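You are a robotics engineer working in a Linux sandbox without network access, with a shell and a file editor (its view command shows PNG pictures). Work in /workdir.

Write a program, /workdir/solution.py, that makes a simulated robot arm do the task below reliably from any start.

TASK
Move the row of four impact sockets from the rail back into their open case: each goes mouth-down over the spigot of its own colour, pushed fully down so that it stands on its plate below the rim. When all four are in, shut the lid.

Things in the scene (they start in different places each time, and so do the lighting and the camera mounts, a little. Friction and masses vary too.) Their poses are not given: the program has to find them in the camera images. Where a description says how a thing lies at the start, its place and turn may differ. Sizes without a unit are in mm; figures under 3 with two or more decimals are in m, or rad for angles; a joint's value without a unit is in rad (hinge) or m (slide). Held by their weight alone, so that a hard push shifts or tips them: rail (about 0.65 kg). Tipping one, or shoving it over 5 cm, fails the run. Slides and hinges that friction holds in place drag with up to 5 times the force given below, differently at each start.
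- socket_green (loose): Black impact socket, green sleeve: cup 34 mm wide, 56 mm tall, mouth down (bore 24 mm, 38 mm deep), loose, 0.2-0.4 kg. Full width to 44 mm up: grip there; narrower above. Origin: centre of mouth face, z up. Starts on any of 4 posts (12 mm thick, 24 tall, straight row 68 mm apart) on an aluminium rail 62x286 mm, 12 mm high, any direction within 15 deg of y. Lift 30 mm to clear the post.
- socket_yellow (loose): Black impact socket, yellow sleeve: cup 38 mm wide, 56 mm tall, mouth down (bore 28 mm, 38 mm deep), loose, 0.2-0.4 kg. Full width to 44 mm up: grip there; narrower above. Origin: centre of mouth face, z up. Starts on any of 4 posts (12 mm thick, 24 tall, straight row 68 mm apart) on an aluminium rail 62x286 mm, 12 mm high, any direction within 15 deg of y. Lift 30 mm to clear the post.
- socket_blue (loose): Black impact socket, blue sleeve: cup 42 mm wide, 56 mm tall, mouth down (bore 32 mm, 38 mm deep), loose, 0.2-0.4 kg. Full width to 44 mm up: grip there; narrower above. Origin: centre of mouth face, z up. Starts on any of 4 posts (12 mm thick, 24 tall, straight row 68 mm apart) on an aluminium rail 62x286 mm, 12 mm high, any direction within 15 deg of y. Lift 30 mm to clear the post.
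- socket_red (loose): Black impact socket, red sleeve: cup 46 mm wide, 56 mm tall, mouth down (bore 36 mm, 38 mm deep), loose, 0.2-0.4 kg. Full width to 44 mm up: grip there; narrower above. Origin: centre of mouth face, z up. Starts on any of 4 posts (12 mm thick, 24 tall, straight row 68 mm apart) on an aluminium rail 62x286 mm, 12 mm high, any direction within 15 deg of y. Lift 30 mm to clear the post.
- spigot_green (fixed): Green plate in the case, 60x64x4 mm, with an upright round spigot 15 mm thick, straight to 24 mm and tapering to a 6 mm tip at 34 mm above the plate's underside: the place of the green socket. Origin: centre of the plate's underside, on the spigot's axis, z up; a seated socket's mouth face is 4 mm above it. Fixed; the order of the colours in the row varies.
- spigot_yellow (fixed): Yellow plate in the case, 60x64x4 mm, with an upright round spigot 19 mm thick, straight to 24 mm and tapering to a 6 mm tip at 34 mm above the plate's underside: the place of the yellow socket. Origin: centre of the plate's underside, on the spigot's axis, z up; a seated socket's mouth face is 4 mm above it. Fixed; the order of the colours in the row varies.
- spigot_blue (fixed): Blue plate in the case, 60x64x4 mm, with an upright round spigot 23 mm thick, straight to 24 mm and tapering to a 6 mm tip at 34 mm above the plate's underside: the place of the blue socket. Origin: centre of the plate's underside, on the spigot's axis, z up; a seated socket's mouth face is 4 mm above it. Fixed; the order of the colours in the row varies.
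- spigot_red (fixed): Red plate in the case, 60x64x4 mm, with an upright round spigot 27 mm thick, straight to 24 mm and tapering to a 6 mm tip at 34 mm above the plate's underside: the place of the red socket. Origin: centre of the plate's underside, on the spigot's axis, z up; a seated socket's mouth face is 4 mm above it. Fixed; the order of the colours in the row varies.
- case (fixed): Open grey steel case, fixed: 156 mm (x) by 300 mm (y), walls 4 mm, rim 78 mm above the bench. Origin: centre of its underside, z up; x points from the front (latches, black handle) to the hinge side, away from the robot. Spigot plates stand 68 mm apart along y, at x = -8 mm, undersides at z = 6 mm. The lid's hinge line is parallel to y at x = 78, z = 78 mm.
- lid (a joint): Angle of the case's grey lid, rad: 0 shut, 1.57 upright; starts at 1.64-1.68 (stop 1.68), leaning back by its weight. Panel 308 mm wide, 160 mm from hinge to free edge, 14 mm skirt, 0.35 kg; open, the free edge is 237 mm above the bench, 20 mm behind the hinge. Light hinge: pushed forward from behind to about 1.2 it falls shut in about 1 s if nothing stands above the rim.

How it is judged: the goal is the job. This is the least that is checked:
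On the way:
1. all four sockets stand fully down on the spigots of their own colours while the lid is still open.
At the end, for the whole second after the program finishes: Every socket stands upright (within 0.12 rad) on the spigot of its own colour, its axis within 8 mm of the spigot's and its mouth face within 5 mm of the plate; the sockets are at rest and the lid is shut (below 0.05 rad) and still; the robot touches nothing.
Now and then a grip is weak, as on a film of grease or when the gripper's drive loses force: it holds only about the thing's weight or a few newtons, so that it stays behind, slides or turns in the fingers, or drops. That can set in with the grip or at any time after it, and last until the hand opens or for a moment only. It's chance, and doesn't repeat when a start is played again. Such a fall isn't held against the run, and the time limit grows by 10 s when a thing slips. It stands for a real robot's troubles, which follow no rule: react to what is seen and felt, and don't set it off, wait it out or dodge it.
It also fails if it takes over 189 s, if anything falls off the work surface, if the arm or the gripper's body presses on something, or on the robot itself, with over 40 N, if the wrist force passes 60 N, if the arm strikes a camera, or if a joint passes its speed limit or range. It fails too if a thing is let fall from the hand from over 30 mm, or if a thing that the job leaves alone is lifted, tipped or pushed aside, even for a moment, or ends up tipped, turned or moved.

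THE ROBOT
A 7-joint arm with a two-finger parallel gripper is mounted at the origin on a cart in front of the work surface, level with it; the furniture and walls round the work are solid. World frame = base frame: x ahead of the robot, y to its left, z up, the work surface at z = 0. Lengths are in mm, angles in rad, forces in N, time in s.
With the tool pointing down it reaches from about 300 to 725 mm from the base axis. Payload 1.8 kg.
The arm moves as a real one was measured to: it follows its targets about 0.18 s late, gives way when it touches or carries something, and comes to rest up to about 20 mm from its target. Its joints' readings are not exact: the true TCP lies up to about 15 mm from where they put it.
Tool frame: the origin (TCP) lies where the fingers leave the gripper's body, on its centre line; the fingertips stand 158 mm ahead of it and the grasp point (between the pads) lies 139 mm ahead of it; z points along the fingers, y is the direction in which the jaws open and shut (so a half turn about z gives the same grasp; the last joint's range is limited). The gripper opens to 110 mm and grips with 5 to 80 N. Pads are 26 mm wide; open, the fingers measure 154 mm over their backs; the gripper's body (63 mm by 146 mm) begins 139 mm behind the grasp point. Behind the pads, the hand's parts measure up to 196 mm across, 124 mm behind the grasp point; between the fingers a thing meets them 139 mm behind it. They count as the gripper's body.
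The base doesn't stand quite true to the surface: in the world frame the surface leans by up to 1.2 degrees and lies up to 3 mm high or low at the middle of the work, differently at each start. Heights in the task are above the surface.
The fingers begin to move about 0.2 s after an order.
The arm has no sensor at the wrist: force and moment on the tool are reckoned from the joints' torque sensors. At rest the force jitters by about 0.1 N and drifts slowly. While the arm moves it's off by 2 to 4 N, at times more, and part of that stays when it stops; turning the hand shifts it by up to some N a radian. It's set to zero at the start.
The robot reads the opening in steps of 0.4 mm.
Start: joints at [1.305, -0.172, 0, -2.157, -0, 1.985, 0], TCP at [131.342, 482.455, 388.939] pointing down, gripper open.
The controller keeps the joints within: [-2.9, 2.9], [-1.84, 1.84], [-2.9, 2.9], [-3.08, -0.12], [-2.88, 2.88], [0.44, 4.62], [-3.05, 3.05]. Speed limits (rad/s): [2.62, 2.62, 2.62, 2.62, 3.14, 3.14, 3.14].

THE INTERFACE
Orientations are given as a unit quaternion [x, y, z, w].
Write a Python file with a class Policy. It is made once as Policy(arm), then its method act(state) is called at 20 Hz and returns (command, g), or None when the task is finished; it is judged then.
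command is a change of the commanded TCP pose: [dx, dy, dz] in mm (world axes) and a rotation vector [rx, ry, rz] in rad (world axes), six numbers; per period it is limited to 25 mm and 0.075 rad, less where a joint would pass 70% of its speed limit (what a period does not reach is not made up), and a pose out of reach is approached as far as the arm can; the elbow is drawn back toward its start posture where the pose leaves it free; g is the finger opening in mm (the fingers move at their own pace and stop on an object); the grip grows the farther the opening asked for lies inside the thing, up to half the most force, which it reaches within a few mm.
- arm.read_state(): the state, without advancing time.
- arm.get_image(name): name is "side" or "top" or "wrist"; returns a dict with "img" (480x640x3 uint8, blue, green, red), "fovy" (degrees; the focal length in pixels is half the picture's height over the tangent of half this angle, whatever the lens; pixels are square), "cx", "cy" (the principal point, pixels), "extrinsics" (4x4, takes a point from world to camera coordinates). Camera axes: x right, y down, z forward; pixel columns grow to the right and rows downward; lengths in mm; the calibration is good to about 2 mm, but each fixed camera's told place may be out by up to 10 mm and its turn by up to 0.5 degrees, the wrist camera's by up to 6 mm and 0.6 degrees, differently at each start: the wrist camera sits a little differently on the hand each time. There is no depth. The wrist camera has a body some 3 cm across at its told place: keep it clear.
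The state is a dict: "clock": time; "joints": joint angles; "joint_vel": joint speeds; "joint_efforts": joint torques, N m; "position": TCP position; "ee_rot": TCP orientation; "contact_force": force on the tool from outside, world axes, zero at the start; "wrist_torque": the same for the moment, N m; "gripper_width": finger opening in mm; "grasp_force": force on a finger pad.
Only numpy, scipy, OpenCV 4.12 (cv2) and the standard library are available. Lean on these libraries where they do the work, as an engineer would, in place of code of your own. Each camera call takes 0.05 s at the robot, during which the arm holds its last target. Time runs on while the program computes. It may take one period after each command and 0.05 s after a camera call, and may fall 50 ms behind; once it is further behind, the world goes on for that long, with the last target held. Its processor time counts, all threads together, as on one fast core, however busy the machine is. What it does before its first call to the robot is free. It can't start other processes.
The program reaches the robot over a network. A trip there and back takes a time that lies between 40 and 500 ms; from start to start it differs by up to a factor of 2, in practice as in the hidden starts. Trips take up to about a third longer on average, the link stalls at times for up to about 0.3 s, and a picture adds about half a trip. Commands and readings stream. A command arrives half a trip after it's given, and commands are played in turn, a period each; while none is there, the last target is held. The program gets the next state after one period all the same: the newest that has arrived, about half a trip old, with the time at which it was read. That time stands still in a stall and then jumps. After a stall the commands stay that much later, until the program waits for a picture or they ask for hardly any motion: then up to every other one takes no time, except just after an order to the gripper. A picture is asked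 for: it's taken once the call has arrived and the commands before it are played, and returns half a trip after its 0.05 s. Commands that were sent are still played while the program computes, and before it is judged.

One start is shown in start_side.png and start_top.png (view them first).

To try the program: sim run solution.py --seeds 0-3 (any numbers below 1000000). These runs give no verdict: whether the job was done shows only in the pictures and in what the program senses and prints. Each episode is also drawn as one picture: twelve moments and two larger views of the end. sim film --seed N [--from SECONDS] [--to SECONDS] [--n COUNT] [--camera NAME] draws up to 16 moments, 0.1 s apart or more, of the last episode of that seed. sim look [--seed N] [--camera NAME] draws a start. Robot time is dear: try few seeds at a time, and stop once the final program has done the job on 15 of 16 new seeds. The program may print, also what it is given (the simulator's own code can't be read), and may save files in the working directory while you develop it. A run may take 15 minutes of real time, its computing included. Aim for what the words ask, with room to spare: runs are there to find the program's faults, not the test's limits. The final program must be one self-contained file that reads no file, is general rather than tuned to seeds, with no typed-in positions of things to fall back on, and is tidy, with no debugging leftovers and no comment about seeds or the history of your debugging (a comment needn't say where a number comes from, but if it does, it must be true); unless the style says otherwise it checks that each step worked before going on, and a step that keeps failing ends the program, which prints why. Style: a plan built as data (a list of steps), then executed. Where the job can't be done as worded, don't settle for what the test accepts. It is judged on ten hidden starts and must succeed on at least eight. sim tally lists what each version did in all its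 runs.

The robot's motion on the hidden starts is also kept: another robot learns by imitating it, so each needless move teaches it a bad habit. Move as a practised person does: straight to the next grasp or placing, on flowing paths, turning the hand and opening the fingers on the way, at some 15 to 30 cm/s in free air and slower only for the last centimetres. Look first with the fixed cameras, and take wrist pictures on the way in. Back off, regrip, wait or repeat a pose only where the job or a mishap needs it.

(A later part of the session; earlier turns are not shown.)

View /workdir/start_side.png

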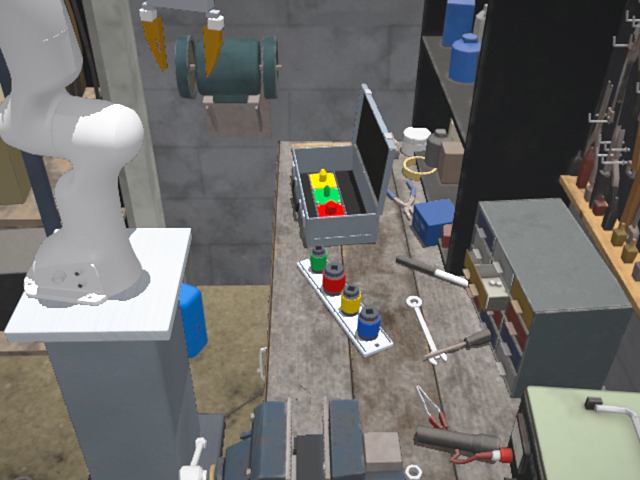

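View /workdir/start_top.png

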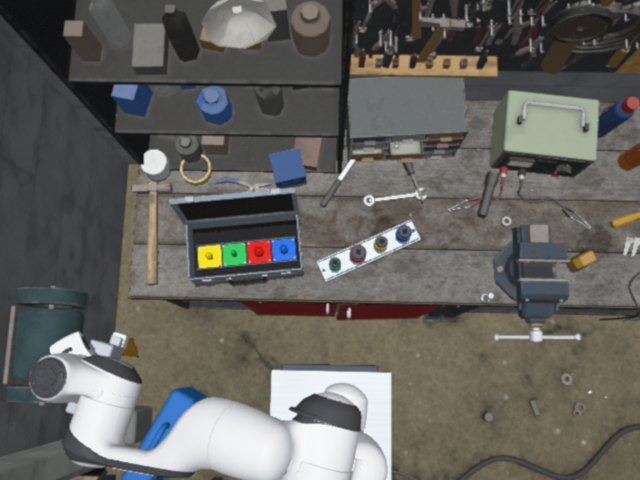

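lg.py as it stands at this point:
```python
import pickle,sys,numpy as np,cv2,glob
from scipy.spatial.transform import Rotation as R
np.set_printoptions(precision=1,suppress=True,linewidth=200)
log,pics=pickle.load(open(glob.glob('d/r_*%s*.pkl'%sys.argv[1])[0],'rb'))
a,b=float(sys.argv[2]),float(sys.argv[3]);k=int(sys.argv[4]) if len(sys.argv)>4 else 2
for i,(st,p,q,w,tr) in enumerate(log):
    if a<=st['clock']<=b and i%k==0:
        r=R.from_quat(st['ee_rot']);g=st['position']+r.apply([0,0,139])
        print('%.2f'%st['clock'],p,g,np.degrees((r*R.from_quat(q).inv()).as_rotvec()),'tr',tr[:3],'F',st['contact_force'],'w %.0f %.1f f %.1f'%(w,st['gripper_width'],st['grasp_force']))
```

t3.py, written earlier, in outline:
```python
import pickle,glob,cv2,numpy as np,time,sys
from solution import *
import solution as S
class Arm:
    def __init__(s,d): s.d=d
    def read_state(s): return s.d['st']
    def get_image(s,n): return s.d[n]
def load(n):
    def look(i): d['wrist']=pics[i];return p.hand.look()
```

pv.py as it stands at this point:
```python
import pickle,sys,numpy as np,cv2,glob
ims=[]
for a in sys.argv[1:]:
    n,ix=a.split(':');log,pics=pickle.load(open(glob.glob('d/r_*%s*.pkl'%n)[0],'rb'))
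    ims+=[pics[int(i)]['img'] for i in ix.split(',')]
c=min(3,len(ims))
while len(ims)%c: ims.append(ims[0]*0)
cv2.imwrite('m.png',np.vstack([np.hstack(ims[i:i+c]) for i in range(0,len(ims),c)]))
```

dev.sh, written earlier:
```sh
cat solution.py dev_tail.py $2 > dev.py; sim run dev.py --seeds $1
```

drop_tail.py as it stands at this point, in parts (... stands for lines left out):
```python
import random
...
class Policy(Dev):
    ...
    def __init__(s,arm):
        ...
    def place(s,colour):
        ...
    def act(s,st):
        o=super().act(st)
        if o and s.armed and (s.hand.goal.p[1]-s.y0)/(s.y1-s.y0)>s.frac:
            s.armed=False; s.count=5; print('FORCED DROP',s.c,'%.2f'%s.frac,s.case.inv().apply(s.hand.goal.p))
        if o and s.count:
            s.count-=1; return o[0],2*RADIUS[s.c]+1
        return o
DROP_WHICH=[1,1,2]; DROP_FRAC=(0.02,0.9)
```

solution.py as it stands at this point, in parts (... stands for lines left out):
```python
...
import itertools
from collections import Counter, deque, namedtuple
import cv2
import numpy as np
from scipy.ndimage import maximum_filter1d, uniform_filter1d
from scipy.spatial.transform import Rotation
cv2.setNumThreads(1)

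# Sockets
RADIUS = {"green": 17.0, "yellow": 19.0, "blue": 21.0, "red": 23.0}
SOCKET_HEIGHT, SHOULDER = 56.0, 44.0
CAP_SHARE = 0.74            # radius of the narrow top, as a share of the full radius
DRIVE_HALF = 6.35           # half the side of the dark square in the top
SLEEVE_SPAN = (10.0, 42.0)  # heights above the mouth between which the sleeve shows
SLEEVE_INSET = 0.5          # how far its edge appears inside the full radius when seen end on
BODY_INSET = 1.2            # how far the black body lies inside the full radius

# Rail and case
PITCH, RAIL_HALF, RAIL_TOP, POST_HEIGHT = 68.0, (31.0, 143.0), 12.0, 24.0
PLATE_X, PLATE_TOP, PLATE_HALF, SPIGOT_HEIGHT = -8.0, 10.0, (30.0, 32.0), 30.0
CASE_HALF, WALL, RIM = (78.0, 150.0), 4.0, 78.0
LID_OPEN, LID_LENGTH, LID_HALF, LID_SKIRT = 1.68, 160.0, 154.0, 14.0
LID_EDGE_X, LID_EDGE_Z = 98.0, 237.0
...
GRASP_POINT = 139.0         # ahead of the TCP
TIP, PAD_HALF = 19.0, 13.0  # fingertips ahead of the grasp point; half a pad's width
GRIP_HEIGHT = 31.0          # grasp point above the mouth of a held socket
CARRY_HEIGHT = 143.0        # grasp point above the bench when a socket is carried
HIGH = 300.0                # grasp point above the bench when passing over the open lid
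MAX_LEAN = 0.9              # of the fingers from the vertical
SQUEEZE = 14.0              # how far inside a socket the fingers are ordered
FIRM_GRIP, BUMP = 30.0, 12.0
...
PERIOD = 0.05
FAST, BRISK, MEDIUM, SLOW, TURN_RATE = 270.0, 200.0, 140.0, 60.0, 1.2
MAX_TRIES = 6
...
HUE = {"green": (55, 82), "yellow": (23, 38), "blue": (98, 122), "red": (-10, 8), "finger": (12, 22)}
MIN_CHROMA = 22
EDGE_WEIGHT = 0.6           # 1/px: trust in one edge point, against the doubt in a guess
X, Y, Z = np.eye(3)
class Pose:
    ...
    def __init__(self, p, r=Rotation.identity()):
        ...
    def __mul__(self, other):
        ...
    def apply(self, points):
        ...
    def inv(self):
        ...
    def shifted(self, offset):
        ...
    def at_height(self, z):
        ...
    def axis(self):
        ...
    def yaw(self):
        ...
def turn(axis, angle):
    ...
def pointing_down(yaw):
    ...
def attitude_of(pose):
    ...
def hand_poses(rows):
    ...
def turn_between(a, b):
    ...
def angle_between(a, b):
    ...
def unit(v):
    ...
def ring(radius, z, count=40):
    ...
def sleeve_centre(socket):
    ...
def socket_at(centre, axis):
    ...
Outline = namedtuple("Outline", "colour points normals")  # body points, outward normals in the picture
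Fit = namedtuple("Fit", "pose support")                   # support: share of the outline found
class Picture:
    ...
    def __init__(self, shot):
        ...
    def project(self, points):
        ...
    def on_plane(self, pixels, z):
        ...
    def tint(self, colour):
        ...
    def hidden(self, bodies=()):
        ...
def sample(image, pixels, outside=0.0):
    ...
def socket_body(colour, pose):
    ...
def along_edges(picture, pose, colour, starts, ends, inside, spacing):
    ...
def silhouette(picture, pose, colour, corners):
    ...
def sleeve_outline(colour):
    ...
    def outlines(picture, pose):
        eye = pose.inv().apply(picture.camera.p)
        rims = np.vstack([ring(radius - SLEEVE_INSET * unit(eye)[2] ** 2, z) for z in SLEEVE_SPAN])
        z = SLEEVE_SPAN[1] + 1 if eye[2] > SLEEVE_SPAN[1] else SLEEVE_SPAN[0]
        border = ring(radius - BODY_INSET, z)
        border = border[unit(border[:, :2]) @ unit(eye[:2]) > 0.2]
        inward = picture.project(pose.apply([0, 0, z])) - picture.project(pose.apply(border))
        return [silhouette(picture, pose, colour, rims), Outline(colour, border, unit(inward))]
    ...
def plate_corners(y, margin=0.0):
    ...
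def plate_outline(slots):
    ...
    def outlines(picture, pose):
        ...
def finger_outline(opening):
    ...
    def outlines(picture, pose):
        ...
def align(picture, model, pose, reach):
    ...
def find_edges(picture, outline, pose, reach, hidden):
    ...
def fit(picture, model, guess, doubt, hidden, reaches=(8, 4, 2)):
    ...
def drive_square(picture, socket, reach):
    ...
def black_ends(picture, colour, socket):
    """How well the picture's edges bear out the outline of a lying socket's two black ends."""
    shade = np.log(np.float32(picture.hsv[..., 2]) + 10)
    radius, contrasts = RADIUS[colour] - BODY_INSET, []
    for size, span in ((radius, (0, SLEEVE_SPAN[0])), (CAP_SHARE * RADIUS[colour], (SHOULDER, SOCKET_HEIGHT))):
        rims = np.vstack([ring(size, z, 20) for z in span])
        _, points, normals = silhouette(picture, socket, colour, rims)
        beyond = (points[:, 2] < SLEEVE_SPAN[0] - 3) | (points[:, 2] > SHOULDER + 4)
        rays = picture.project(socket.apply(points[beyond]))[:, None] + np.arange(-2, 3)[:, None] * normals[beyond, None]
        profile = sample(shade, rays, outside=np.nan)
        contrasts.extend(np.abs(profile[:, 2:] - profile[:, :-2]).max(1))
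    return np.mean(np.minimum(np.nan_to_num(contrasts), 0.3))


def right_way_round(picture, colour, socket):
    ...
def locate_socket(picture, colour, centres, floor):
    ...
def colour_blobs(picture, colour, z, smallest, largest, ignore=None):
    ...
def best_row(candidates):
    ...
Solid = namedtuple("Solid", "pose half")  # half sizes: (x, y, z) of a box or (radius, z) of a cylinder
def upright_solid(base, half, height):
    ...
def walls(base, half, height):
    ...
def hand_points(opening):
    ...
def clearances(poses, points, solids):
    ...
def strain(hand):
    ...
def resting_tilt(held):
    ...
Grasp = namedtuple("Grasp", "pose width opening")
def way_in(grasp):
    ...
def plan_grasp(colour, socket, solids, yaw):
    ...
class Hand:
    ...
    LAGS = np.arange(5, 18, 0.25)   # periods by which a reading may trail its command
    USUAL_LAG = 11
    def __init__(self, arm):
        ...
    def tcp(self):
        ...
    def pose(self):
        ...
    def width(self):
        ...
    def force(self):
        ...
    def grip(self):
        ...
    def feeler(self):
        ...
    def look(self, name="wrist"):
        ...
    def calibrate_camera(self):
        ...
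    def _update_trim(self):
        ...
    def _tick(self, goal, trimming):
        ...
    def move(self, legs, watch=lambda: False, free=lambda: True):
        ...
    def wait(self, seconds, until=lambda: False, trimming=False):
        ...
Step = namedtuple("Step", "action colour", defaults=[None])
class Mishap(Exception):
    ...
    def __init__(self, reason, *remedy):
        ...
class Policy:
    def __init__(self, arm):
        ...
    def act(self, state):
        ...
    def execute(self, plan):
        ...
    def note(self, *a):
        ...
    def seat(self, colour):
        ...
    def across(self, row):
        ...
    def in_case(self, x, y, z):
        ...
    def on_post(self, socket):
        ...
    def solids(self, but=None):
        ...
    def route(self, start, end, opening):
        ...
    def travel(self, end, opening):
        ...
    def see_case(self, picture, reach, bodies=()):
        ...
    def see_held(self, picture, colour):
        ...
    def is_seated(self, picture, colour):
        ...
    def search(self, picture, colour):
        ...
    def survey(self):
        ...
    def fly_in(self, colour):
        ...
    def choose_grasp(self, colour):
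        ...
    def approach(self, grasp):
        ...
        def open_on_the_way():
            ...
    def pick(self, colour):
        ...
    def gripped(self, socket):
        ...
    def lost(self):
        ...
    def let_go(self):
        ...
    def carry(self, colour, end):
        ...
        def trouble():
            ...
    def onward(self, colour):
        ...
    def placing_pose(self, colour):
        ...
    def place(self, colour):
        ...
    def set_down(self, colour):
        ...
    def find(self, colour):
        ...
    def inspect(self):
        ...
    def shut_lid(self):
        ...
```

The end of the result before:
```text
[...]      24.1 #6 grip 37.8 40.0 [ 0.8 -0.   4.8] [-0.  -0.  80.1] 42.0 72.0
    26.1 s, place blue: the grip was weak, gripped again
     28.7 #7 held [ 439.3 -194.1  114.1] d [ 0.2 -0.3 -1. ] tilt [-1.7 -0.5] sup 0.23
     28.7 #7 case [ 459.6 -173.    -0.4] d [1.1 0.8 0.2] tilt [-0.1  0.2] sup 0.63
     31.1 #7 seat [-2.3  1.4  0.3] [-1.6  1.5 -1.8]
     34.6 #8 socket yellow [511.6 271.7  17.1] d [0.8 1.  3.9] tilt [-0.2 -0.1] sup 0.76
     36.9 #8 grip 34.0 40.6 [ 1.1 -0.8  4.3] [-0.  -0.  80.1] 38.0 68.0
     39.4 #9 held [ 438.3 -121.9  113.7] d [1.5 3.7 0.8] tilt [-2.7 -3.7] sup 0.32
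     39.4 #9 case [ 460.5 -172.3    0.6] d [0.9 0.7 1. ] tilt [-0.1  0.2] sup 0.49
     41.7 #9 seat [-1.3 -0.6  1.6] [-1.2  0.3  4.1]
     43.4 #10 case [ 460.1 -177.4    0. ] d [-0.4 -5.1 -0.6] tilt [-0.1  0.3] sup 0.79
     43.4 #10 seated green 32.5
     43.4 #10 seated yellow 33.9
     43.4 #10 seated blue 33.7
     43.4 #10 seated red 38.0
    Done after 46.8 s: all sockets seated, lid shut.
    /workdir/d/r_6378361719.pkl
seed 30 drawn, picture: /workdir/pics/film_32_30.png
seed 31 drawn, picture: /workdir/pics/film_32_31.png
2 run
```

```bash
cd /workdir; python3 lg.py 5232 15.2 18.6 2|cut -c1-55,120-; python3 lg.py 1719 24 25.2 1 |cut -c1-55,120-; cat > t5.py <<'E'
from t3 import *
import re
src=open('solution.py').read()
data=[]
for n in ('5232','1719','2008','5220','0397','9374'):
    p,look,pics=load(n)
    order=sorted(p.posts,key=lambda c:p.side*p.posts[c])
    for k,c in enumerate(order):
        pic=look(2+2*k);s=fit(pic,sleeve_outline(c),align(pic,sleeve_outline(c),p.sockets[c],50),[10,10,8,.01,.01,0],pic.hidden()).pose
        pic2=look(3+2*k);data.append((c,pic,s,pic2,pic.hidden(),pic2.hidden()))
for span in ((10,42),(9.5,42.5),(9,43)):
 for bi in (1.2,1.5,1.8):
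  for si in (.5,.35):
    S.SLEEVE_SPAN=span;S.BODY_INSET=bi;S.SLEEVE_INSET=si
    a=[fit(pic,sleeve_outline(c),s,[10,10,8,.01,.01,0],h) for c,pic,s,_,h,_ in data]
    b=[fit(pic,sleeve_outline(c),pic.hand*Pose([0,0,29],turn(X,np.pi)),[4,4,4,.08,.08,0],h) for c,_,s,pic,_,h in data]
    hp=[d[3].hand.inv()*x.pose for d,x in zip(data,b)];H=np.array([np.r_[h.p,np.degrees(h.axis[:2])] for h in hp])
    print(span,bi,si,'sup %.2f z %.1f'%(np.mean([x.support for x in a]),np.mean([x.pose.p[2] for x in a])),'held %.3f'%np.mean([x.support for x in b]),H.mean(0),H.std(0))
E
python3 t5.py
```

```text
15.22 [ 465.5 -180.7   47.1] [ 464.2 -181.4   50.7] [-00
15.28 [ 465.5 -180.7   47.1] [ 464.4 -181.2   50.7] [-00
15.38 [ 465.5 -180.7   47.4] [ 464.5 -181.1   50.6] [-0.3
15.52 [ 465.5 -180.7   50.4] [ 464.5 -181.1   50.6] [-0.8
15.61 [ 465.5 -180.7   57.4] [ 464.8 -181.1   50.7] [0.
15.68 [ 465.5 -180.7   62.3] [ 464.8 -181.1   50.6] [0.
15.82 [ 465.5 -180.7   61. ] [ 464.8 -181.1   50.6] [0.
15.90 [ 465.5 -180.7   58. ] [ 464.8 -181.1   50.6] [0.
15.97 [ 465.5 -180.7   53.8] [ 464.9 -181.1   50.6] [0.
16.08 [ 465.5 -180.7   50. ] [ 465.7 -181.2   52.2] [0.
16.21 [ 465.5 -180.7   47.8] [ 467.2 -181.2   54.7] [0.
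16.32 [ 465.5 -180.7   47.1] [ 467.3 -181.1   54.8] [0.
16.42 [ 465.5 -180.7   47.1] [ 466.4 -180.7   54.2] [0.
16.52 [ 465.5 -180.7   47.1] [ 465.3 -180.2   52.7] [0.
16.58 [ 465.5 -180.7   47.1] [ 465.3 -180.2   52.5] [0.
16.72 [ 465.5 -180.7   47.1] [ 465.3 -180.2   52.5] [ 0.0
16.79 [ 465.5 -180.7   47.1] [ 465.3 -180.2   52.5] [ 0.0
16.91 [ 465.5 -180.7   47.1] [ 465.3 -180.2   52.5] [ 03
17.02 [ 465.5 -180.7   47.1] [ 465.2 -180.    51.9] [ 00
17.08 [ 465.5 -180.7   47.1] [ 464.9 -179.8   51.6] [ 00
17.21 [ 465.5 -180.7   47.1] [ 464.7 -179.6   51.2] [ 00
17.31 [ 465.5 -180.7   47.1] [ 464.7 -179.5   51.2] [ 00
17.42 [ 465.5 -180.7   47.1] [ 464.7 -179.4   51.2] [ 00
17.51 [ 465.5 -180.7   47.1] [ 464.8 -179.4   51.1] [ 02
17.61 [ 465.5 -180.7   48.4] [ 464.9 -179.4   51.2] [ 0.9
17.71 [ 465.5 -180.7   53.4] [ 464.9 -179.4   51.1] [ 0.9
17.81 [ 465.5 -180.7   62.5] [ 464.9 -179.4   51.1] [ 0.9
17.91 [ 465.5 -180.7   75.9] [ 464.9 -179.4   51.1] [ 0.9
18.00 [ 465.5 -180.7   92.3] [ 464.8 -179.4   51.1] [ 0.0
18.07 [ 465.5 -180.3  110.1] [ 464.8 -179.4   51.1] [ 0.0
18.12 [ 465.5 -175.6  126.2] [ 464.9 -179.4   51.2] [ 0.9
18.30 [ 465.6 -163.4  137.3] [ 466.1 -179.6   53.4] [ 0.9
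18.39 [ 465.8 -143.5  142.8] [ 467.4 -179.7   59.5] [ 0.9
18.50 [ 466.  -117.8  144.1] [ 468.6 -179.5   72.2] [ 0.9
18.59 [466.2 -90.8 144.4] [ 469.2 -179.2   84.5] [ 0.5 
24.02 [499.8 204.2  47.2] [500.1 204.2  52.1] [-0.1  0.
24.07 [499.8 204.2  47.2] [500.1 204.1  52. ] [-0.1  0.
24.11 [499.8 204.2  47.5] [500.6 204.2  51.9] [-0.2 -0.
24.13 [499.8 204.2  48.5] [500.6 204.1  51.9] [-0.2 -0.
24.23 [499.8 204.2  50.5] [500.6 204.2  51.9] [-0.2 -0.
24.26 [499.8 204.2  53.5] [500.6 204.2  51.9] [-0.3 -0.
24.32 [499.8 204.2  57.5] [500.8 204.1  51.9] [-0.3 -0.
24.38 [499.8 204.2  62.6] [500.9 203.8  51.8] [-0.3 -0.
24.43 [499.8 204.2  62.4] [500.9 203.6  51.8] [-0.4 -0.
24.48 [499.8 204.2  62. ] [501.  203.4  51.7] [-0.4 -0.
24.52 [499.8 204.2  61.1] [501.1 203.1  51.7] [-0.4 -0.
24.56 [499.8 204.2  59.9] [501.1 203.   51.6] [-0.5 -0.
24.62 [499.8 204.2  58.1] [501.2 203.   51.7] [-0.5 -0.
24.68 [499.8 204.2  56.1] [501.5 203.   52.3] [-0.5 -0.
24.73 [499.8 204.2  53.9] [502.  203.   53.2] [-0.5 -0.
24.77 [499.8 204.2  51.9] [502.4 203.   53.9] [-0.5 -0.
24.81 [499.8 204.2  50.1] [502.5 202.9  54.1] [-0.5 -0.
24.86 [499.8 204.2  48.8] [502.6 202.7  54.1] [-0.5 -0.
24.92 [499.8 204.2  47.9] [502.7 202.5  54.1] [-0.6 -0.
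24.97 [499.8 204.2  47.4] [502.7 202.3  54. ] [-0.6 -0.
25.02 [499.8 204.2  47.2] [502.6 202.1  53.9] [-0.6 -0.
25.07 [499.8 204.2  47.2] [502.3 201.9  53.6] [-0.6 -0.
25.12 [499.8 204.2  47.2] [501.7 201.7  53.1] [-0.6 -0.
25.18 [499.8 204.2  47.2] [501.3 201.5  52.6] [-0.7 -0.
(10, 42) 1.2 0.5 sup 0.88 z 15.8 held 0.246 [ 0.48  0.15 31.49 -1.5  -0.06] [1.64 0.52 0.85 0.87 0.83]
(10, 42) 1.2 0.35 sup 0.90 z 14.2 held 0.237 [ 0.4   0.07 31.47 -1.41  0.03] [1.65 0.54 0.8  0.9  0.85]
(10, 42) 1.5 0.5 sup 0.91 z 16.3 held 0.278 [ 0.48  0.02 31.43 -1.11 -0.01] [1.64 0.46 0.86 0.86 0.88]
(10, 42) 1.5 0.35 sup 0.92 z 14.8 held 0.267 [ 0.46 -0.04 31.48 -1.11  0.06] [1.66 0.52 0.81 0.81 0.92]
(10, 42) 1.8 0.5 sup 0.92 z 17.1 held 0.297 [ 0.59 -0.03 30.98 -0.73 -0.05] [1.62 0.5  0.86 0.73 0.94]
(10, 42) 1.8 0.35 sup 0.92 z 15.6 held 0.287 [ 0.54 -0.11 31.17 -0.72  0.07] [1.62 0.52 0.8  0.7  0.96]
(9.5, 42.5) 1.2 0.5 sup 0.89 z 15.3 held 0.234 [ 0.44  0.01 31.46 -1.29  0.08] [1.69 0.51 0.8  0.92 0.91]
(9.5, 42.5) 1.2 0.35 sup 0.91 z 13.8 held 0.227 [ 0.36 -0.01 31.41 -1.19  0.1 ] [1.67 0.56 0.84 0.97 0.87]
(9.5, 42.5) 1.5 0.5 sup 0.92 z 15.8 held 0.261 [ 0.53 -0.03 31.48 -1.03  0.04] [1.68 0.52 0.82 0.82 0.93]
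(9.5, 42.5) 1.5 0.35 sup 0.92 z 14.3 held 0.253 [ 0.4  -0.1  31.47 -0.88  0.11] [1.68 0.52 0.77 0.85 0.96]
(9.5, 42.5) 1.8 0.5 sup 0.92 z 16.5 held 0.284 [ 0.63 -0.1  31.12 -0.65  0.02] [1.65 0.52 0.79 0.73 0.98]
(9.5, 42.5) 1.8 0.35 sup 0.92 z 15.0 held 0.279 [ 0.53 -0.17 31.27 -0.59  0.12] [1.64 0.53 0.76 0.76 1.  ]
(9, 43) 1.2 0.5 sup 0.90 z 14.8 held 0.228 [ 0.42  0.01 31.39 -1.09  0.05] [1.71 0.52 0.81 1.   0.89]
(9, 43) 1.2 0.35 sup 0.91 z 13.2 held 0.224 [ 0.31 -0.07 31.35 -0.95  0.13] [1.67 0.54 0.94 1.02 0.92]
(9, 43) 1.5 0.5 sup 0.92 z 15.3 held 0.253 [ 0.53 -0.09 31.47 -0.87  0.08] [1.67 0.53 0.78 0.85 0.96]
(9, 43) 1.5 0.35 sup 0.92 z 13.8 held 0.248 [ 0.44 -0.16 31.45 -0.77  0.16] [1.72 0.52 0.75 0.95 0.97]
(9, 43) 1.8 0.5 sup 0.92 z 16.0 held 0.277 [ 0.61 -0.14 31.26 -0.53  0.06] [1.65 0.51 0.82 0.76 0.99]
(9, 43) 1.8 0.35 sup 0.92 z 14.5 held 0.272 [ 0.54 -0.22 31.28 -0.45  0.16] [1.69 0.52 0.76 0.82 1.01]
```

```bash
cd /workdir; python3 lg.py 5232 15.3 16.2 1|awk '{printf "%s:%s ",$1,$NF}'; echo; python3 lg.py 1719 24 25 1 |awk '{printf "%s:%s ",$1,$NF}'
python3 - <<'E'
s=open('solution.py').read()
def rep(a,b):
    global s
    assert s.count(a)==1,(a,s.count(a)); s=s.replace(a,b)
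rep("BODY_INSET = 1.2            # how far the black body lies inside the full radius","LIP_INSET = 1.9             # the same for the inner edge of its lip")
rep("RADIUS[colour] - BODY_INSET, []","RADIUS[colour] - 1, []")
rep("ring(radius - BODY_INSET, z)","ring(radius - LIP_INSET, z)")
rep("SLEEVE_SPAN = (10.0, 42.0)  #","SLEEVE_SPAN = (9.5, 42.5)   #")
open('solution.py','w').write(s)
E
sed -i 's/DROP_FRAC=(0.02,0.9)/DROP_FRAC=(0.02,0.8)/' drop_tail.py;  sh dev.sh 40-43 drop_tail.py
```

```text
15.32:0.0 15.38:42.3 15.43:39.8 15.52:39.8 15.56:41.5 15.61:9.1 15.66:7.0 15.68:6.8 15.73:6.7 15.82:6.7 15.87:6.7 15.90:6.7 15.93:6.7 15.97:6.6 16.03:6.7 16.08:6.7 16.13:40.1 
24.02:0.0 24.07:2.0 24.11:40.0 24.13:40.0 24.23:40.0 24.26:40.0 24.32:9.2 24.38:7.7 24.43:7.6 24.48:7.6 24.52:7.6 24.56:7.6 24.62:7.6 24.68:7.6 24.73:40.0 24.77:40.0 24.81:40.0 24.86:40.0 24.92:40.0 24.97:40.0 seed 40: ran (50.27 s, 0.25 s of it while the program computed)
  peaks (forces smoothed over 0.04 s; joint_speed as a share of its limit): {'wrist_N': 5.29, 'joint_speed': 0.42}
  printed:
      2.7 #2 socket yellow [443.9 117.7  15. ] d [23.3  6.2  3. ] tilt [0.1 0.3] sup 0.86
      4.9 #2 grip 35.2 40.0 [ 1.2 -1.4  1.6] [ 0.  -0.  95.6] 38.0 68.0
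    FORCED DROP yellow 0.22 [-47.4 187.7 143.4]
    6.8 s, place yellow: the socket slipped out
      7.1 #3 seated yellow 1.2
      7.1 #3 search yellow [ 421.1 -186.4   27.3] d [-43.3  -8.2  14.3] tilt [57.  -5.7] sup 0.38
      8.7 #4 seated yellow 9.6
      8.7 #4 search yellow [467.2  33.9  21.9] d [  2.8 212.    8.9] tilt [34.3 45.8] sup 0.68
     10.6 #5 socket yellow [468.6  51.   24. ] d [ 1.4 17.2  2.1] tilt [34.3 45.9] sup 0.80
     13.6 #5 grip 53.7 39.9 [-0.7  2.4  3.5] [-22.4 -26.2 143.9] 56.0 70.0
     18.6 #5 down [-0.2  0.1  2.1] [-2.2 -3.2  8.3] [-0.  -0.   5.6]
     21.2 #6 socket yellow [517.6 177.7  14.4] d [-0.4 -4.5 -7.5] tilt [  4.  -56.5] sup 0.54
     24.4 #6 grip 34.4 39.9 [ 0.5 -0.6  3.1] [ 0.   0.  95.6] 38.0 64.0
     27.8 #6 down [-1.   1.7 -3.1] [-1.8 -3.   7.3] [ 8.5  0.8 95.6]
     29.1 #7 socket yellow [519.4 188.1  16.2] d [ 1.4  5.9 -5.7] tilt [  3.5 -56.9] sup 0.73
     32.5 #7 grip 34.4 39.9 [1.1 0.1 2.9] [ 0.   0.  95.6] 38.0 64.0
     35.8 #7 down [-0.9  1.1 -2.6] [-2.1  0.   8.1] [ 5.5  0.5 95.6]
     37.1 #8 socket yellow [519.6 185.5  16.1] d [ 1.6  3.3 -5.8] tilt [  3.4 -56.8] sup 0.68
     40.3 #8 grip 34.4 39.9 [0.2 0.4 4.7] [ 0.   0.  95.6] 38.0 64.0
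     44.0 #8 down [ 0.   1.4 -2.1] [-0.8 -3.5  2. ] [ 6.3  0.6 95.6]
     45.3 #9 socket yellow [520.2 185.3  16. ] d [ 2.2  3.1 -5.9] tilt [  2.8 -56.9] sup 0.68
     48.7 #9 grip 34.4 39.8 [0.9 0.8 3.3] [ 0.   0.  95.6] 38.0 64.0
    Giving up: 'pick yellow' did not succeed in 6 tries.
    /workdir/d/r_6508273897.pkl
seed 41: ran (53.95 s, 1.62 s of it while the program computed)
  peaks (forces smoothed over 0.04 s; joint_speed as a share of its limit): {'wrist_N': 18.73, 'joint_speed': 0.72}
  printed:
      3.5 #2 socket blue [439.3 -11.1  19.3] d [11.5 -9.6  7.3] tilt [-0.1  0.3] sup 1.00
      5.9 #2 grip 39.3 39.9 [-0.9 -0.   0.9] [  0.    0.  -97.5] 42.0 72.0
      7.5 #3 held [471.2 119.3 113.7] d [ 0.2  1.1 -1.3] tilt [-1.7  0.2] sup 0.32
      7.5 #3 case [485.8 227.3  -0.5] d [ 7.3 -1.6 -7.8] tilt [-0.  0.] sup 0.29
      9.8 #3 seat [ 0.8 -0.   4.4] [ 1.  -2.6 -0.3]
     11.7 #4 socket yellow [431.  -79.9  21.5] d [ 0.5 -1.3  2.2] tilt [-0.1  0.2] sup 1.00
     14.0 #4 grip 35.2 39.3 [-3.5 -0.8  3.9] [  0.    0.  -97.5] 38.0 68.0
    FORCED DROP yellow 0.70 [-26.4  -5.8 145.8]
     16.4 #5 held [467.1 307.1  92.1] d [  0.6 -10.  -23.1] tilt [-1.  15.8] sup 0.00
     16.4 #5 case [487.8 228.7  -0.4] d [2.  1.4 0.1] tilt [-0.   0.1] sup 0.67
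     16.8 #5 seat [ -2.   -0.2 102.2] [ 0.5 -2.6  1.1]
    17.0 s, place yellow: the socket slipped out
     17.3 #6 seated yellow 0.9
     17.3 #6 search yellow [430.7 304.1  28.4] d [-41.6 -25.8  19. ] tilt [-8.3 56.5] sup 0.36
     19.0 #7 seated yellow 1.8
     19.0 #7 search yellow [432.1 304.3  23.5] d [-40.3 -25.6  14.1] tilt [-6.8 56.9] sup 0.54
     22.7 #8 socket yellow [451.9 313.5  24.3] d [19.8  9.2  0.8] tilt [-6. 57.] sup 0.23
    22.7 s, pick yellow: the socket is not where it was
     23.9 #9 seated yellow 2.6
     23.9 #9 search yellow [459.2 309.5   0. ] d [-13.2 -20.3  -9.4] tilt [-11.7  31.7] sup 0.28
     27.8 #10 seated yellow 1.3
     27.8 #10 search yellow [431.5 304.7  22.3] d [-40.9 -25.2  12.9] tilt [-6.7 56.9] sup 0.54
     29.6 #11 socket yellow [417.1 357.3  19.6] d [-8.3  1.  -0.9] tilt [  7.  -56.7] sup 0.48
     32.7 #11 grip 33.6 40.1 [-7.8 -1.7  5.8] [ 48.8 -11.4 -72.7] 38.0 64.0
    33.7 s, place yellow: the socket slipped out
     34.0 #12 seated yellow 1.0
     34.0 #12 search yellow [419.7 308.4  21.8] d [-52.6 -21.4  12.4] tilt [-2.4 57.2] sup 0.70
     35.2 #13 socket yellow [417.5 360.7  19.3] d [-0.1  0.4 -0.6] tilt [  2.3 -57.2] sup 0.44
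     38.4 #13 grip 38.9 41.0 [-3.  -0.6  4.3] [ 46.5  -6.6 -82.3] 38.0 64.0
    39.8 s, place yellow: the socket slipped out
     40.1 #14 seated yellow 1.1
     40.1 #14 search yellow [423.4 306.4  22.7] d [-49.  -23.5  13.3] tilt [-4.9 57. ] sup 0.68
     41.5 #15 socket yellow [417.9 358.6  19.3] d [-1.   0.5  0. ] tilt [  4. -57.] sup 0.43
     44.6 #15 grip 38.2 39.6 [-6.  -1.6  0.6] [ 48.5 -12.3 -73.7] 38.0 64.0
    45.8 s, place yellow: the socket slipped out
     46.1 #16 seated yellow 0.6
     46.1 #16 search yellow [420.1 308.1  23.7] d [-52.3 -21.7  14.3] tilt [ 0.2 57.2] sup 0.66
     47.4 #17 socket yellow [420.3 359.5  20.1] d [ 0.  -0.5  0. ] tilt [ -0.5 -57.1] sup 0.46
     50.5 #17 grip 38.6 41.1 [-4.9 -1.2  3.4] [ 46.2  -8.4 -84.6] 38.0 64.0
    51.7 s, place yellow: the socket slipped out
     52.0 #18 seated yellow 1.1
     52.0 #18 search yellow [426.3 308.3  23.9] d [-46.1 -21.5  14.5] tilt [-4.4 57. ] sup 0.68
    Giving up: 'find yellow' did not succeed in 6 tries.
    /workdir/d/r_6498628568.pkl
seed 42: ran (58.68 s, 1.74 s of it while the program computed)
  peaks (forces smoothed over 0.04 s; joint_speed as a share of its limit): {'wrist_N': 23.82, 'joint_speed': 0.37}
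  printed:
      3.3 #2 socket red [484.8 -55.9  16.8] d [ 2.7 -1.3  4.8] tilt [-0.1  0. ] sup 0.96
      5.3 #2 grip 43.1 40.0 [ 1.3 -0.3  1.7] [ -0.    0.  -73.6] 46.0 76.0
      7.7 #3 held [487.3 281.6 116.6] d [0.3 1.8 0.1] tilt [-0.4  0.3] sup 0.34
      7.7 #3 case [503.3 257.8   8. ] d [4.3 0.  3.1] tilt [-0.   0.1] sup 0.67
      9.9 #3 seat [-0.9 -0.8  1. ] [-6.5 -5.  13.9]
     12.6 #4 socket yellow [ 502.6 -122.6   17.8] d [-1.4 -1.5  1. ] tilt [-0.1  0.1] sup 0.95
     14.6 #4 grip 34.4 40.0 [ 0.9 -0.3  1.9] [ -0.    0.  -73.6] 38.0 68.0
    FORCED DROP yellow 0.75 [-10.1 -14.8 144.3]
     17.4 #5 held [488.1 340.7 102.6] d [  3.6  -9.5 -22.8] tilt [ 1.5 17.4] sup 0.06
     17.4 #5 case [504.1 258.2   8.3] d [0.7 0.4 0.3] tilt [-0.   0.1] sup 0.61
     17.8 #5 seat [ -5.8   0.3 104.1] [-1.6 -2.6  0.2]
    18.0 s, place yellow: the socket slipped out
     18.3 #6 seated yellow 1.2
     18.3 #6 search yellow [486.  315.7  41. ] d [ -5.8 -44.1  22.9] tilt [-2.9 56.9] sup 0.47
     19.4 #7 socket yellow [483.4 366.9  46.9] d [ 0.  -0.5  0.6] tilt [  1.8 -56.9] sup 0.46
    19.4 s, pick yellow: the socket lies otherwise than it seemed
     19.4 #8 socket yellow [485.2 314.6  42.6] d [ 0.3 -0.7  1.8] tilt [-2.2 56.7] sup 0.41
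    19.4 s, pick yellow: the socket lies otherwise than it seemed
     19.4 #9 socket yellow [483.3 365.9  51.9] d [ 0.1 -0.2  2.1] tilt [  2.3 -56.8] sup 0.42
     23.8 #9 grip 23.8 0.0 [ 0.1 -0.7  3.5] [  0.    0.  -87.8] 38.0 52.0
    24.0 s, pick yellow: the fingers did not close on the socket
     25.3 #10 seated yellow 1.2
     25.3 #10 search yellow [483.7 316.   32.9] d [ -8.1 -43.8  14.8] tilt [-2.2 56.6] sup 0.42
     27.2 #11 seated yellow 0.0
     27.2 #11 search yellow [457.2 148.6  28.4] d [ -34.6 -211.2   10.3] tilt [-7.  56.7] sup 0.78
     29.1 #12 socket yellow [459.5 153.6  24.6] d [ 2.3  5.  -3.8] tilt [-6. 57.] sup 0.49
     33.3 #12 grip 41.6 40.1 [-6.6 -2.6  4.6] [-44.4 -15.2 -86.9] 38.0 64.0
    34.5 s, place yellow: the socket slipped out
     34.8 #13 seated yellow 0.0
     34.8 #13 search yellow [456.5 161.2  28.2] d [ -35.3 -198.6   10.1] tilt [-0.7 57.2] sup 0.40
     36.5 #14 seated yellow 4.0
     36.5 #14 search yellow [456.8 155.   26.9] d [ -35.  -204.8    8.8] tilt [-1.4 57.2] sup 0.72
     40.0 #15 socket yellow [458.2 164.   31.9] d [1.4 9.  5. ] tilt [-3.4 57.1] sup 0.85
     43.1 #15 grip 38.6 27.7 [-7.9 -0.3  4.5] [-46.   -9.4  85.8] 38.0 64.0
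    44.4 s, place yellow: the socket slipped out
     44.7 #16 seated yellow 0.0
     44.7 #16 search yellow [456.4 163.7  29.8] d [ -35.4 -196.1   11.7] tilt [-2.2 57. ] sup 0.81
     46.0 #17 socket yellow [457.8 163.8  30.4] d [1.4 0.  0.6] tilt [-3.4 57. ] sup 0.57
     48.8 #17 grip 38.9 40.8 [-7.4 -1.7  2.8] [-45.9  -9.8  86.4] 38.0 64.0
    50.2 s, place yellow: the socket slipped out
     50.5 #18 seated yellow 0.0
     50.5 #18 search yellow [458.  166.5  30.8] d [ -33.8 -193.3   12.7] tilt [-1.8 57.1] sup 0.65
     52.0 #19 socket yellow [460.3 166.6  31.2] d [2.3 0.1 0.5] tilt [-3.5 57.1] sup 0.82
     55.1 #19 grip 38.9 39.6 [-10.5  -1.4   2.6] [-46.   -9.5  86. ] 38.0 64.0
    56.5 s, place yellow: the socket slipped out
     56.8 #20 seated yellow 0.0
     56.8 #20 search yellow [458.8 168.8  30.4] d [ -33.  -191.    12.3] tilt [-2.8 57. ] sup 0.73
    Giving up: 'find yellow' did not succeed in 6 tries.
    /workdir/d/r_6526633118.pkl
seed 43: ran (72.09 s, 0.24 s of it while the program computed)
  peaks (forces smoothed over 0.04 s; joint_speed as a share of its limit): {'wrist_N': 7.46, 'joint_speed': 0.67}
  printed:
      3.5 #2 socket blue [ 439.5 -140.2   17. ] d [ -4.4 -12.1   5. ] tilt [-0.1  0.1] sup 0.90
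      5.8 #2 grip 38.9 39.9 [1.4 0.1 2.3] [  0.    0.  -96.9] 42.0 72.0
    FORCED DROP blue 0.26 [ -33.4 -242.3  143.7]
    7.7 s, place blue: the socket slipped out
      8.0 #3 seated blue 0.6
      8.0 #3 search blue [373.1  13.7  23.7] d [ -76.3 -140.7    8.8] tilt [57.  -5.4] sup 0.55
      9.5 #4 socket blue [423.2   9.6  21.6] d [-1.7  0.8 -4.5] tilt [-56.9   6.1] sup 0.78
     12.7 #4 grip 53.7 39.9 [-1.6  0.7  3.6] [ -0.3  -2.7 -95.4] 56.0 82.0
     17.6 #4 down [ 0.8  0.3 -3.3] [-1.1 -2.8  1.8] [-0.   0.  -6.9]
     20.2 #5 socket blue [512.5 -87.2  17.7] d [-14.    0.   -8.3] tilt [ -7.4 -56.6] sup 0.78
     23.7 #5 grip 39.3 41.2 [2.4 0.6 5.4] [45.5 -5.5 83.1] 42.0 68.0
     26.0 #6 held [430.4 149.7 127. ] d [-0.2  1.6  0.7] tilt [-2.7 -3.5] sup 0.34
     26.0 #6 case [474.2 192.9   5.5] d [19.8  4.   0.6] tilt [-0.   0.1] sup 0.46
     29.3 #6 seat [ 2.4 -0.6  1.6] [-4.4 -0.3  0.6]
     33.3 #7 socket red [ 431.2 -208.4   19.6] d [-0.1 -0.6  2.6] tilt [-0.2  0.2] sup 1.00
     35.4 #7 grip 42.0 40.0 [ 0.4 -0.9  2.4] [  0.    0.  -96.9] 46.0 76.0
    37.4 s, place red: the grip was weak, gripped again
     40.2 #8 held [448.4 284.2 120.3] d [-0.1  0.8  0.9] tilt [-0.4 -0.3] sup 0.30
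     40.2 #8 case [471.8 189.3   3.1] d [-2.4 -3.6 -2.5] tilt [-0.   0.1] sup 0.51
     42.7 #8 seat [-0.2 -0.5  0.8] [-2.8 -4.   0.9]
     45.9 #9 socket yellow [ 422.8 -276.9   19.6] d [-0.4 -1.6  2.7] tilt [-0.   0.1] sup 0.95
     48.2 #9 grip 33.6 40.0 [ 0.3 -0.8  4.1] [  0.    0.  -96.9] 38.0 68.0
    50.0 s, place yellow: the grip was weak, gripped again
     52.3 #10 held [459.1  77.4 117.8] d [-0.8 -1.8  0.9] tilt [0.3 1.2] sup 0.25
     52.3 #10 case [470.3 186.7   2.4] d [-1.6 -2.6 -0.7] tilt [-0.   0.1] sup 0.20
     54.8 #10 seat [-2.  -0.5  1.5] [-5.  -3.1  5.5]
     57.5 #11 socket green [ 414.5 -345.    20.6] d [-0.6 -2.3  3.6] tilt [-0.   0.2] sup 0.91
     59.8 #11 grip 29.9 40.8 [ 0.7 -0.   2.9] [  0.    0.  -96.9] 34.0 64.0
     62.9 #12 held [448.1 217.6 118.1] d [0.2 1.5 0.4] tilt [-1.   0.5] sup 0.27
     62.9 #12 case [471.2 188.4   3.6] d [0.9 1.8 1.2] tilt [-0.   0.2] sup 0.57
     65.3 #12 seat [-1.  -0.2  1.2] [-5.5 -1.9  9.3]
     67.0 #13 case [472.7 183.7   4.2] d [ 1.5 -4.7  0.6] tilt [-0.1  0.3] sup 0.82
     67.0 #13 seated green 46.2
     67.0 #13 seated yellow 21.4
     67.0 #13 seated blue 29.0
     67.0 #13 seated red 48.5
    Done after 70.4 s: all sockets seated, lid shut.
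    /workdir/d/r_6576343409.pkl
seed 40 drawn, picture: /workdir/pics/film_36_40.png
seed 41 drawn, picture: /workdir/pics/film_36_41.png
seed 42 drawn, picture: /workdir/pics/film_36_42.png
seed 43 drawn, picture: /workdir/pics/film_36_43.png
4 run
```

```bash
cd /workdir; python3 pv.py 8568:7,8,11 8568:12,13 3118:6,7,10,12,15,16 3897:6; python3 lg.py 3118 40.5 44.6 3
```

View /workdir/m.png

```text
40.62 [439.6 224.8 109.2] [436.6 231.  108.3] [1.  0.6 0.4] tr [ 4.4 -0.   6.6] F [ 1.6 -4.2  0.1] w 64 63.9 f 0.0
40.74 [442.5 215.2  98.6] [437.6 230.9 109.2] [1.  0.7 0.5] tr [ 4.2 -0.7  7.7] F [ 1.5 -4.7  0.2] w 64 63.9 f 0.0
40.91 [445.8 205.9  85.7] [439.4 228.9 110.2] [0.7 0.6 0.4] tr [ 3.7 -0.7  7.8] F [ 0.7 -4.2  0. ] w 64 63.9 f 0.0
41.07 [448.1 202.3  75.3] [442.3 222.6 108.8] [0.1 0.4 0.1] tr [ 3.1 -0.3  7.1] F [ 0.9 -3.8  1.2] w 64 63.9 f 0.0
41.22 [449.9 202.2  66.7] [445.  211.2 101.8] [-0.9  0.6 -0.3] tr [2.5 1.  5.8] F [ 3.1 -4.1  1.4] w 64 63.9 f 0.0
41.37 [451.2 202.2  60. ] [447.6 202.5  89. ] [-1.2  1.  -0.3] tr [2.1 2.  5.3] F [ 2.2 -5.2  0.5] w 64 63.9 f 0.0
41.52 [452.2 202.2  54.9] [448.9 200.3  77.1] [-1.1  1.3 -0. ] tr [2.1 2.1 5.8] F [ 1.3 -5.4  1.2] w 64 63.9 f 0.0
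41.67 [453.1 202.2  50.6] [449.7 202.2  68.3] [-0.9  1.3  0.4] tr [2.2 1.5 6.2] F [ 2.8 -5.6  0.2] w 64 63.9 f 0.0
41.82 [453.8 202.2  47.2] [450.5 203.7  63. ] [-0.7  1.1  0.6] tr [2.3 0.8 5.9] F [ 3.1 -6.   1. ] w 64 63.9 f 0.0
41.96 [454.1 202.2  45.6] [451.6 203.7  59.9] [-0.6  0.8  0.6] tr [2.1 0.6 5.7] F [ 1.  -4.7  0.4] w 64 63.9 f 0.0
42.09 [454.2 202.2  45.5] [452.9 203.   57. ] [-0.5  0.6  0.5] tr [1.7 0.9 5.3] F [ 2.3 -4.7  0.7] w 64 63.9 f 0.0
42.25 [454.2 202.2  45.5] [454.3 201.9  53.9] [-0.5  0.4  0.4] tr [1.1 1.5 5.4] F [ 1.7 -4.6  2.4] w 64 63.9 f 0.0
42.42 [454.2 202.2  45.5] [455.  201.5  52.4] [-0.5  0.3  0.4] tr [0.6 2.  5.4] F [ 1.2 -5.   1.2] w 64 63.9 f 0.0
42.57 [454.2 202.2  45.5] [455.3 202.   52.5] [-0.6  0.1  0.6] tr [0.3 2.  5.4] F [ 1.4 -5.4  0.7] w 64 63.9 f 0.0
42.70 [454.2 202.2  45.5] [455.4 202.6  52.9] [-0.6  0.   0.7] tr [0.3 2.  5.4] F [ 1.5 -5.   1. ] w 24 63.9 f 0.0
42.87 [454.2 202.2  45.5] [455.7 202.7  53.2] [-0.7 -0.1  0.8] tr [0.3 2.  5.4] F [ 1.4 -4.4  0.6] w 24 63.9 f 0.1
43.02 [454.2 202.2  45.5] [453.1 202.6  51.9] [-0.6  0.1  0.5] tr [0.3 2.  5.4] F [-7.2 -5.7  5.9] w 24 54.8 f 5.5
43.17 [453.5 202.2  48.8] [445.4 202.2  50.2] [-0.8  0.7  0. ] tr [0.3 2.  5.4] F [-0.6 -5.3  0.9] w 24 38.2 f 39.8
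43.30 [451.1 202.2  60.6] [445.5 202.2  50.2] [-0.8  0.7  0.1] tr [0.3 2.  5.4] F [-1.4 -5.   1.8] w 24 38.2 f 39.8
43.43 [448.1 202.1  81.7] [445.5 202.2  50.2] [-0.8  0.6  0.1] tr [0.3 2.  5.4] F [-1.3 -5.1  0.8] w 24 38.2 f 39.7
43.52 [446.4 202.1 108. ] [445.5 202.3  50.3] [-0.8  0.6  0.1] tr [0.3 2.  5.4] F [-1.1 -5.2 -1.5] w 24 38.2 f 39.6
43.61 [446.9 204.2 134. ] [445.5 202.3  50.5] [-2.1  0.3  0. ] tr [0.3 2.  5.4] F [-0.4 -6.1 -5.2] w 24 38.2 f 39.4
43.92 [449.8 212.9 148.9] [445.4 202.4  52.2] [-6.9 -0.8 -0.7] tr [0.3 2.  5.4] F [  1.5  -8.3 -17.9] w 24 37.8 f 38.6
44.06 [454.8 228.1 152.8] [445.2 203.1  57. ] [-15.5  -2.5  -1.8] tr [0.3 2.  5.4] F [ -0.6  -8.7 -21. ] w 24 37.4 f 38.4
44.22 [458.5 239.4 153.5] [438.6 204.2  82.9] [-22.1  -3.   -3. ] tr [0.3 2.  5.4] F [-6.  -5.7 -6.6] w 56 25.7 f 3.5
44.35 [458.5 239.4 153.5] [439.9 215.5 117.6] [-19.2  -2.9  -2.5] tr [1.3 1.  5.8] F [ 0.4 -4.3 -0. ] w 56 24.2 f 0.0
44.52 [458.5 239.4 153.5] [456.6 234.5 152.7] [-11.1  -2.9  -1.1] tr [ 0.5 -0.9  7. ] F [ 1.1 -3.6  2.7] w 56 24.2 f 0.0
```

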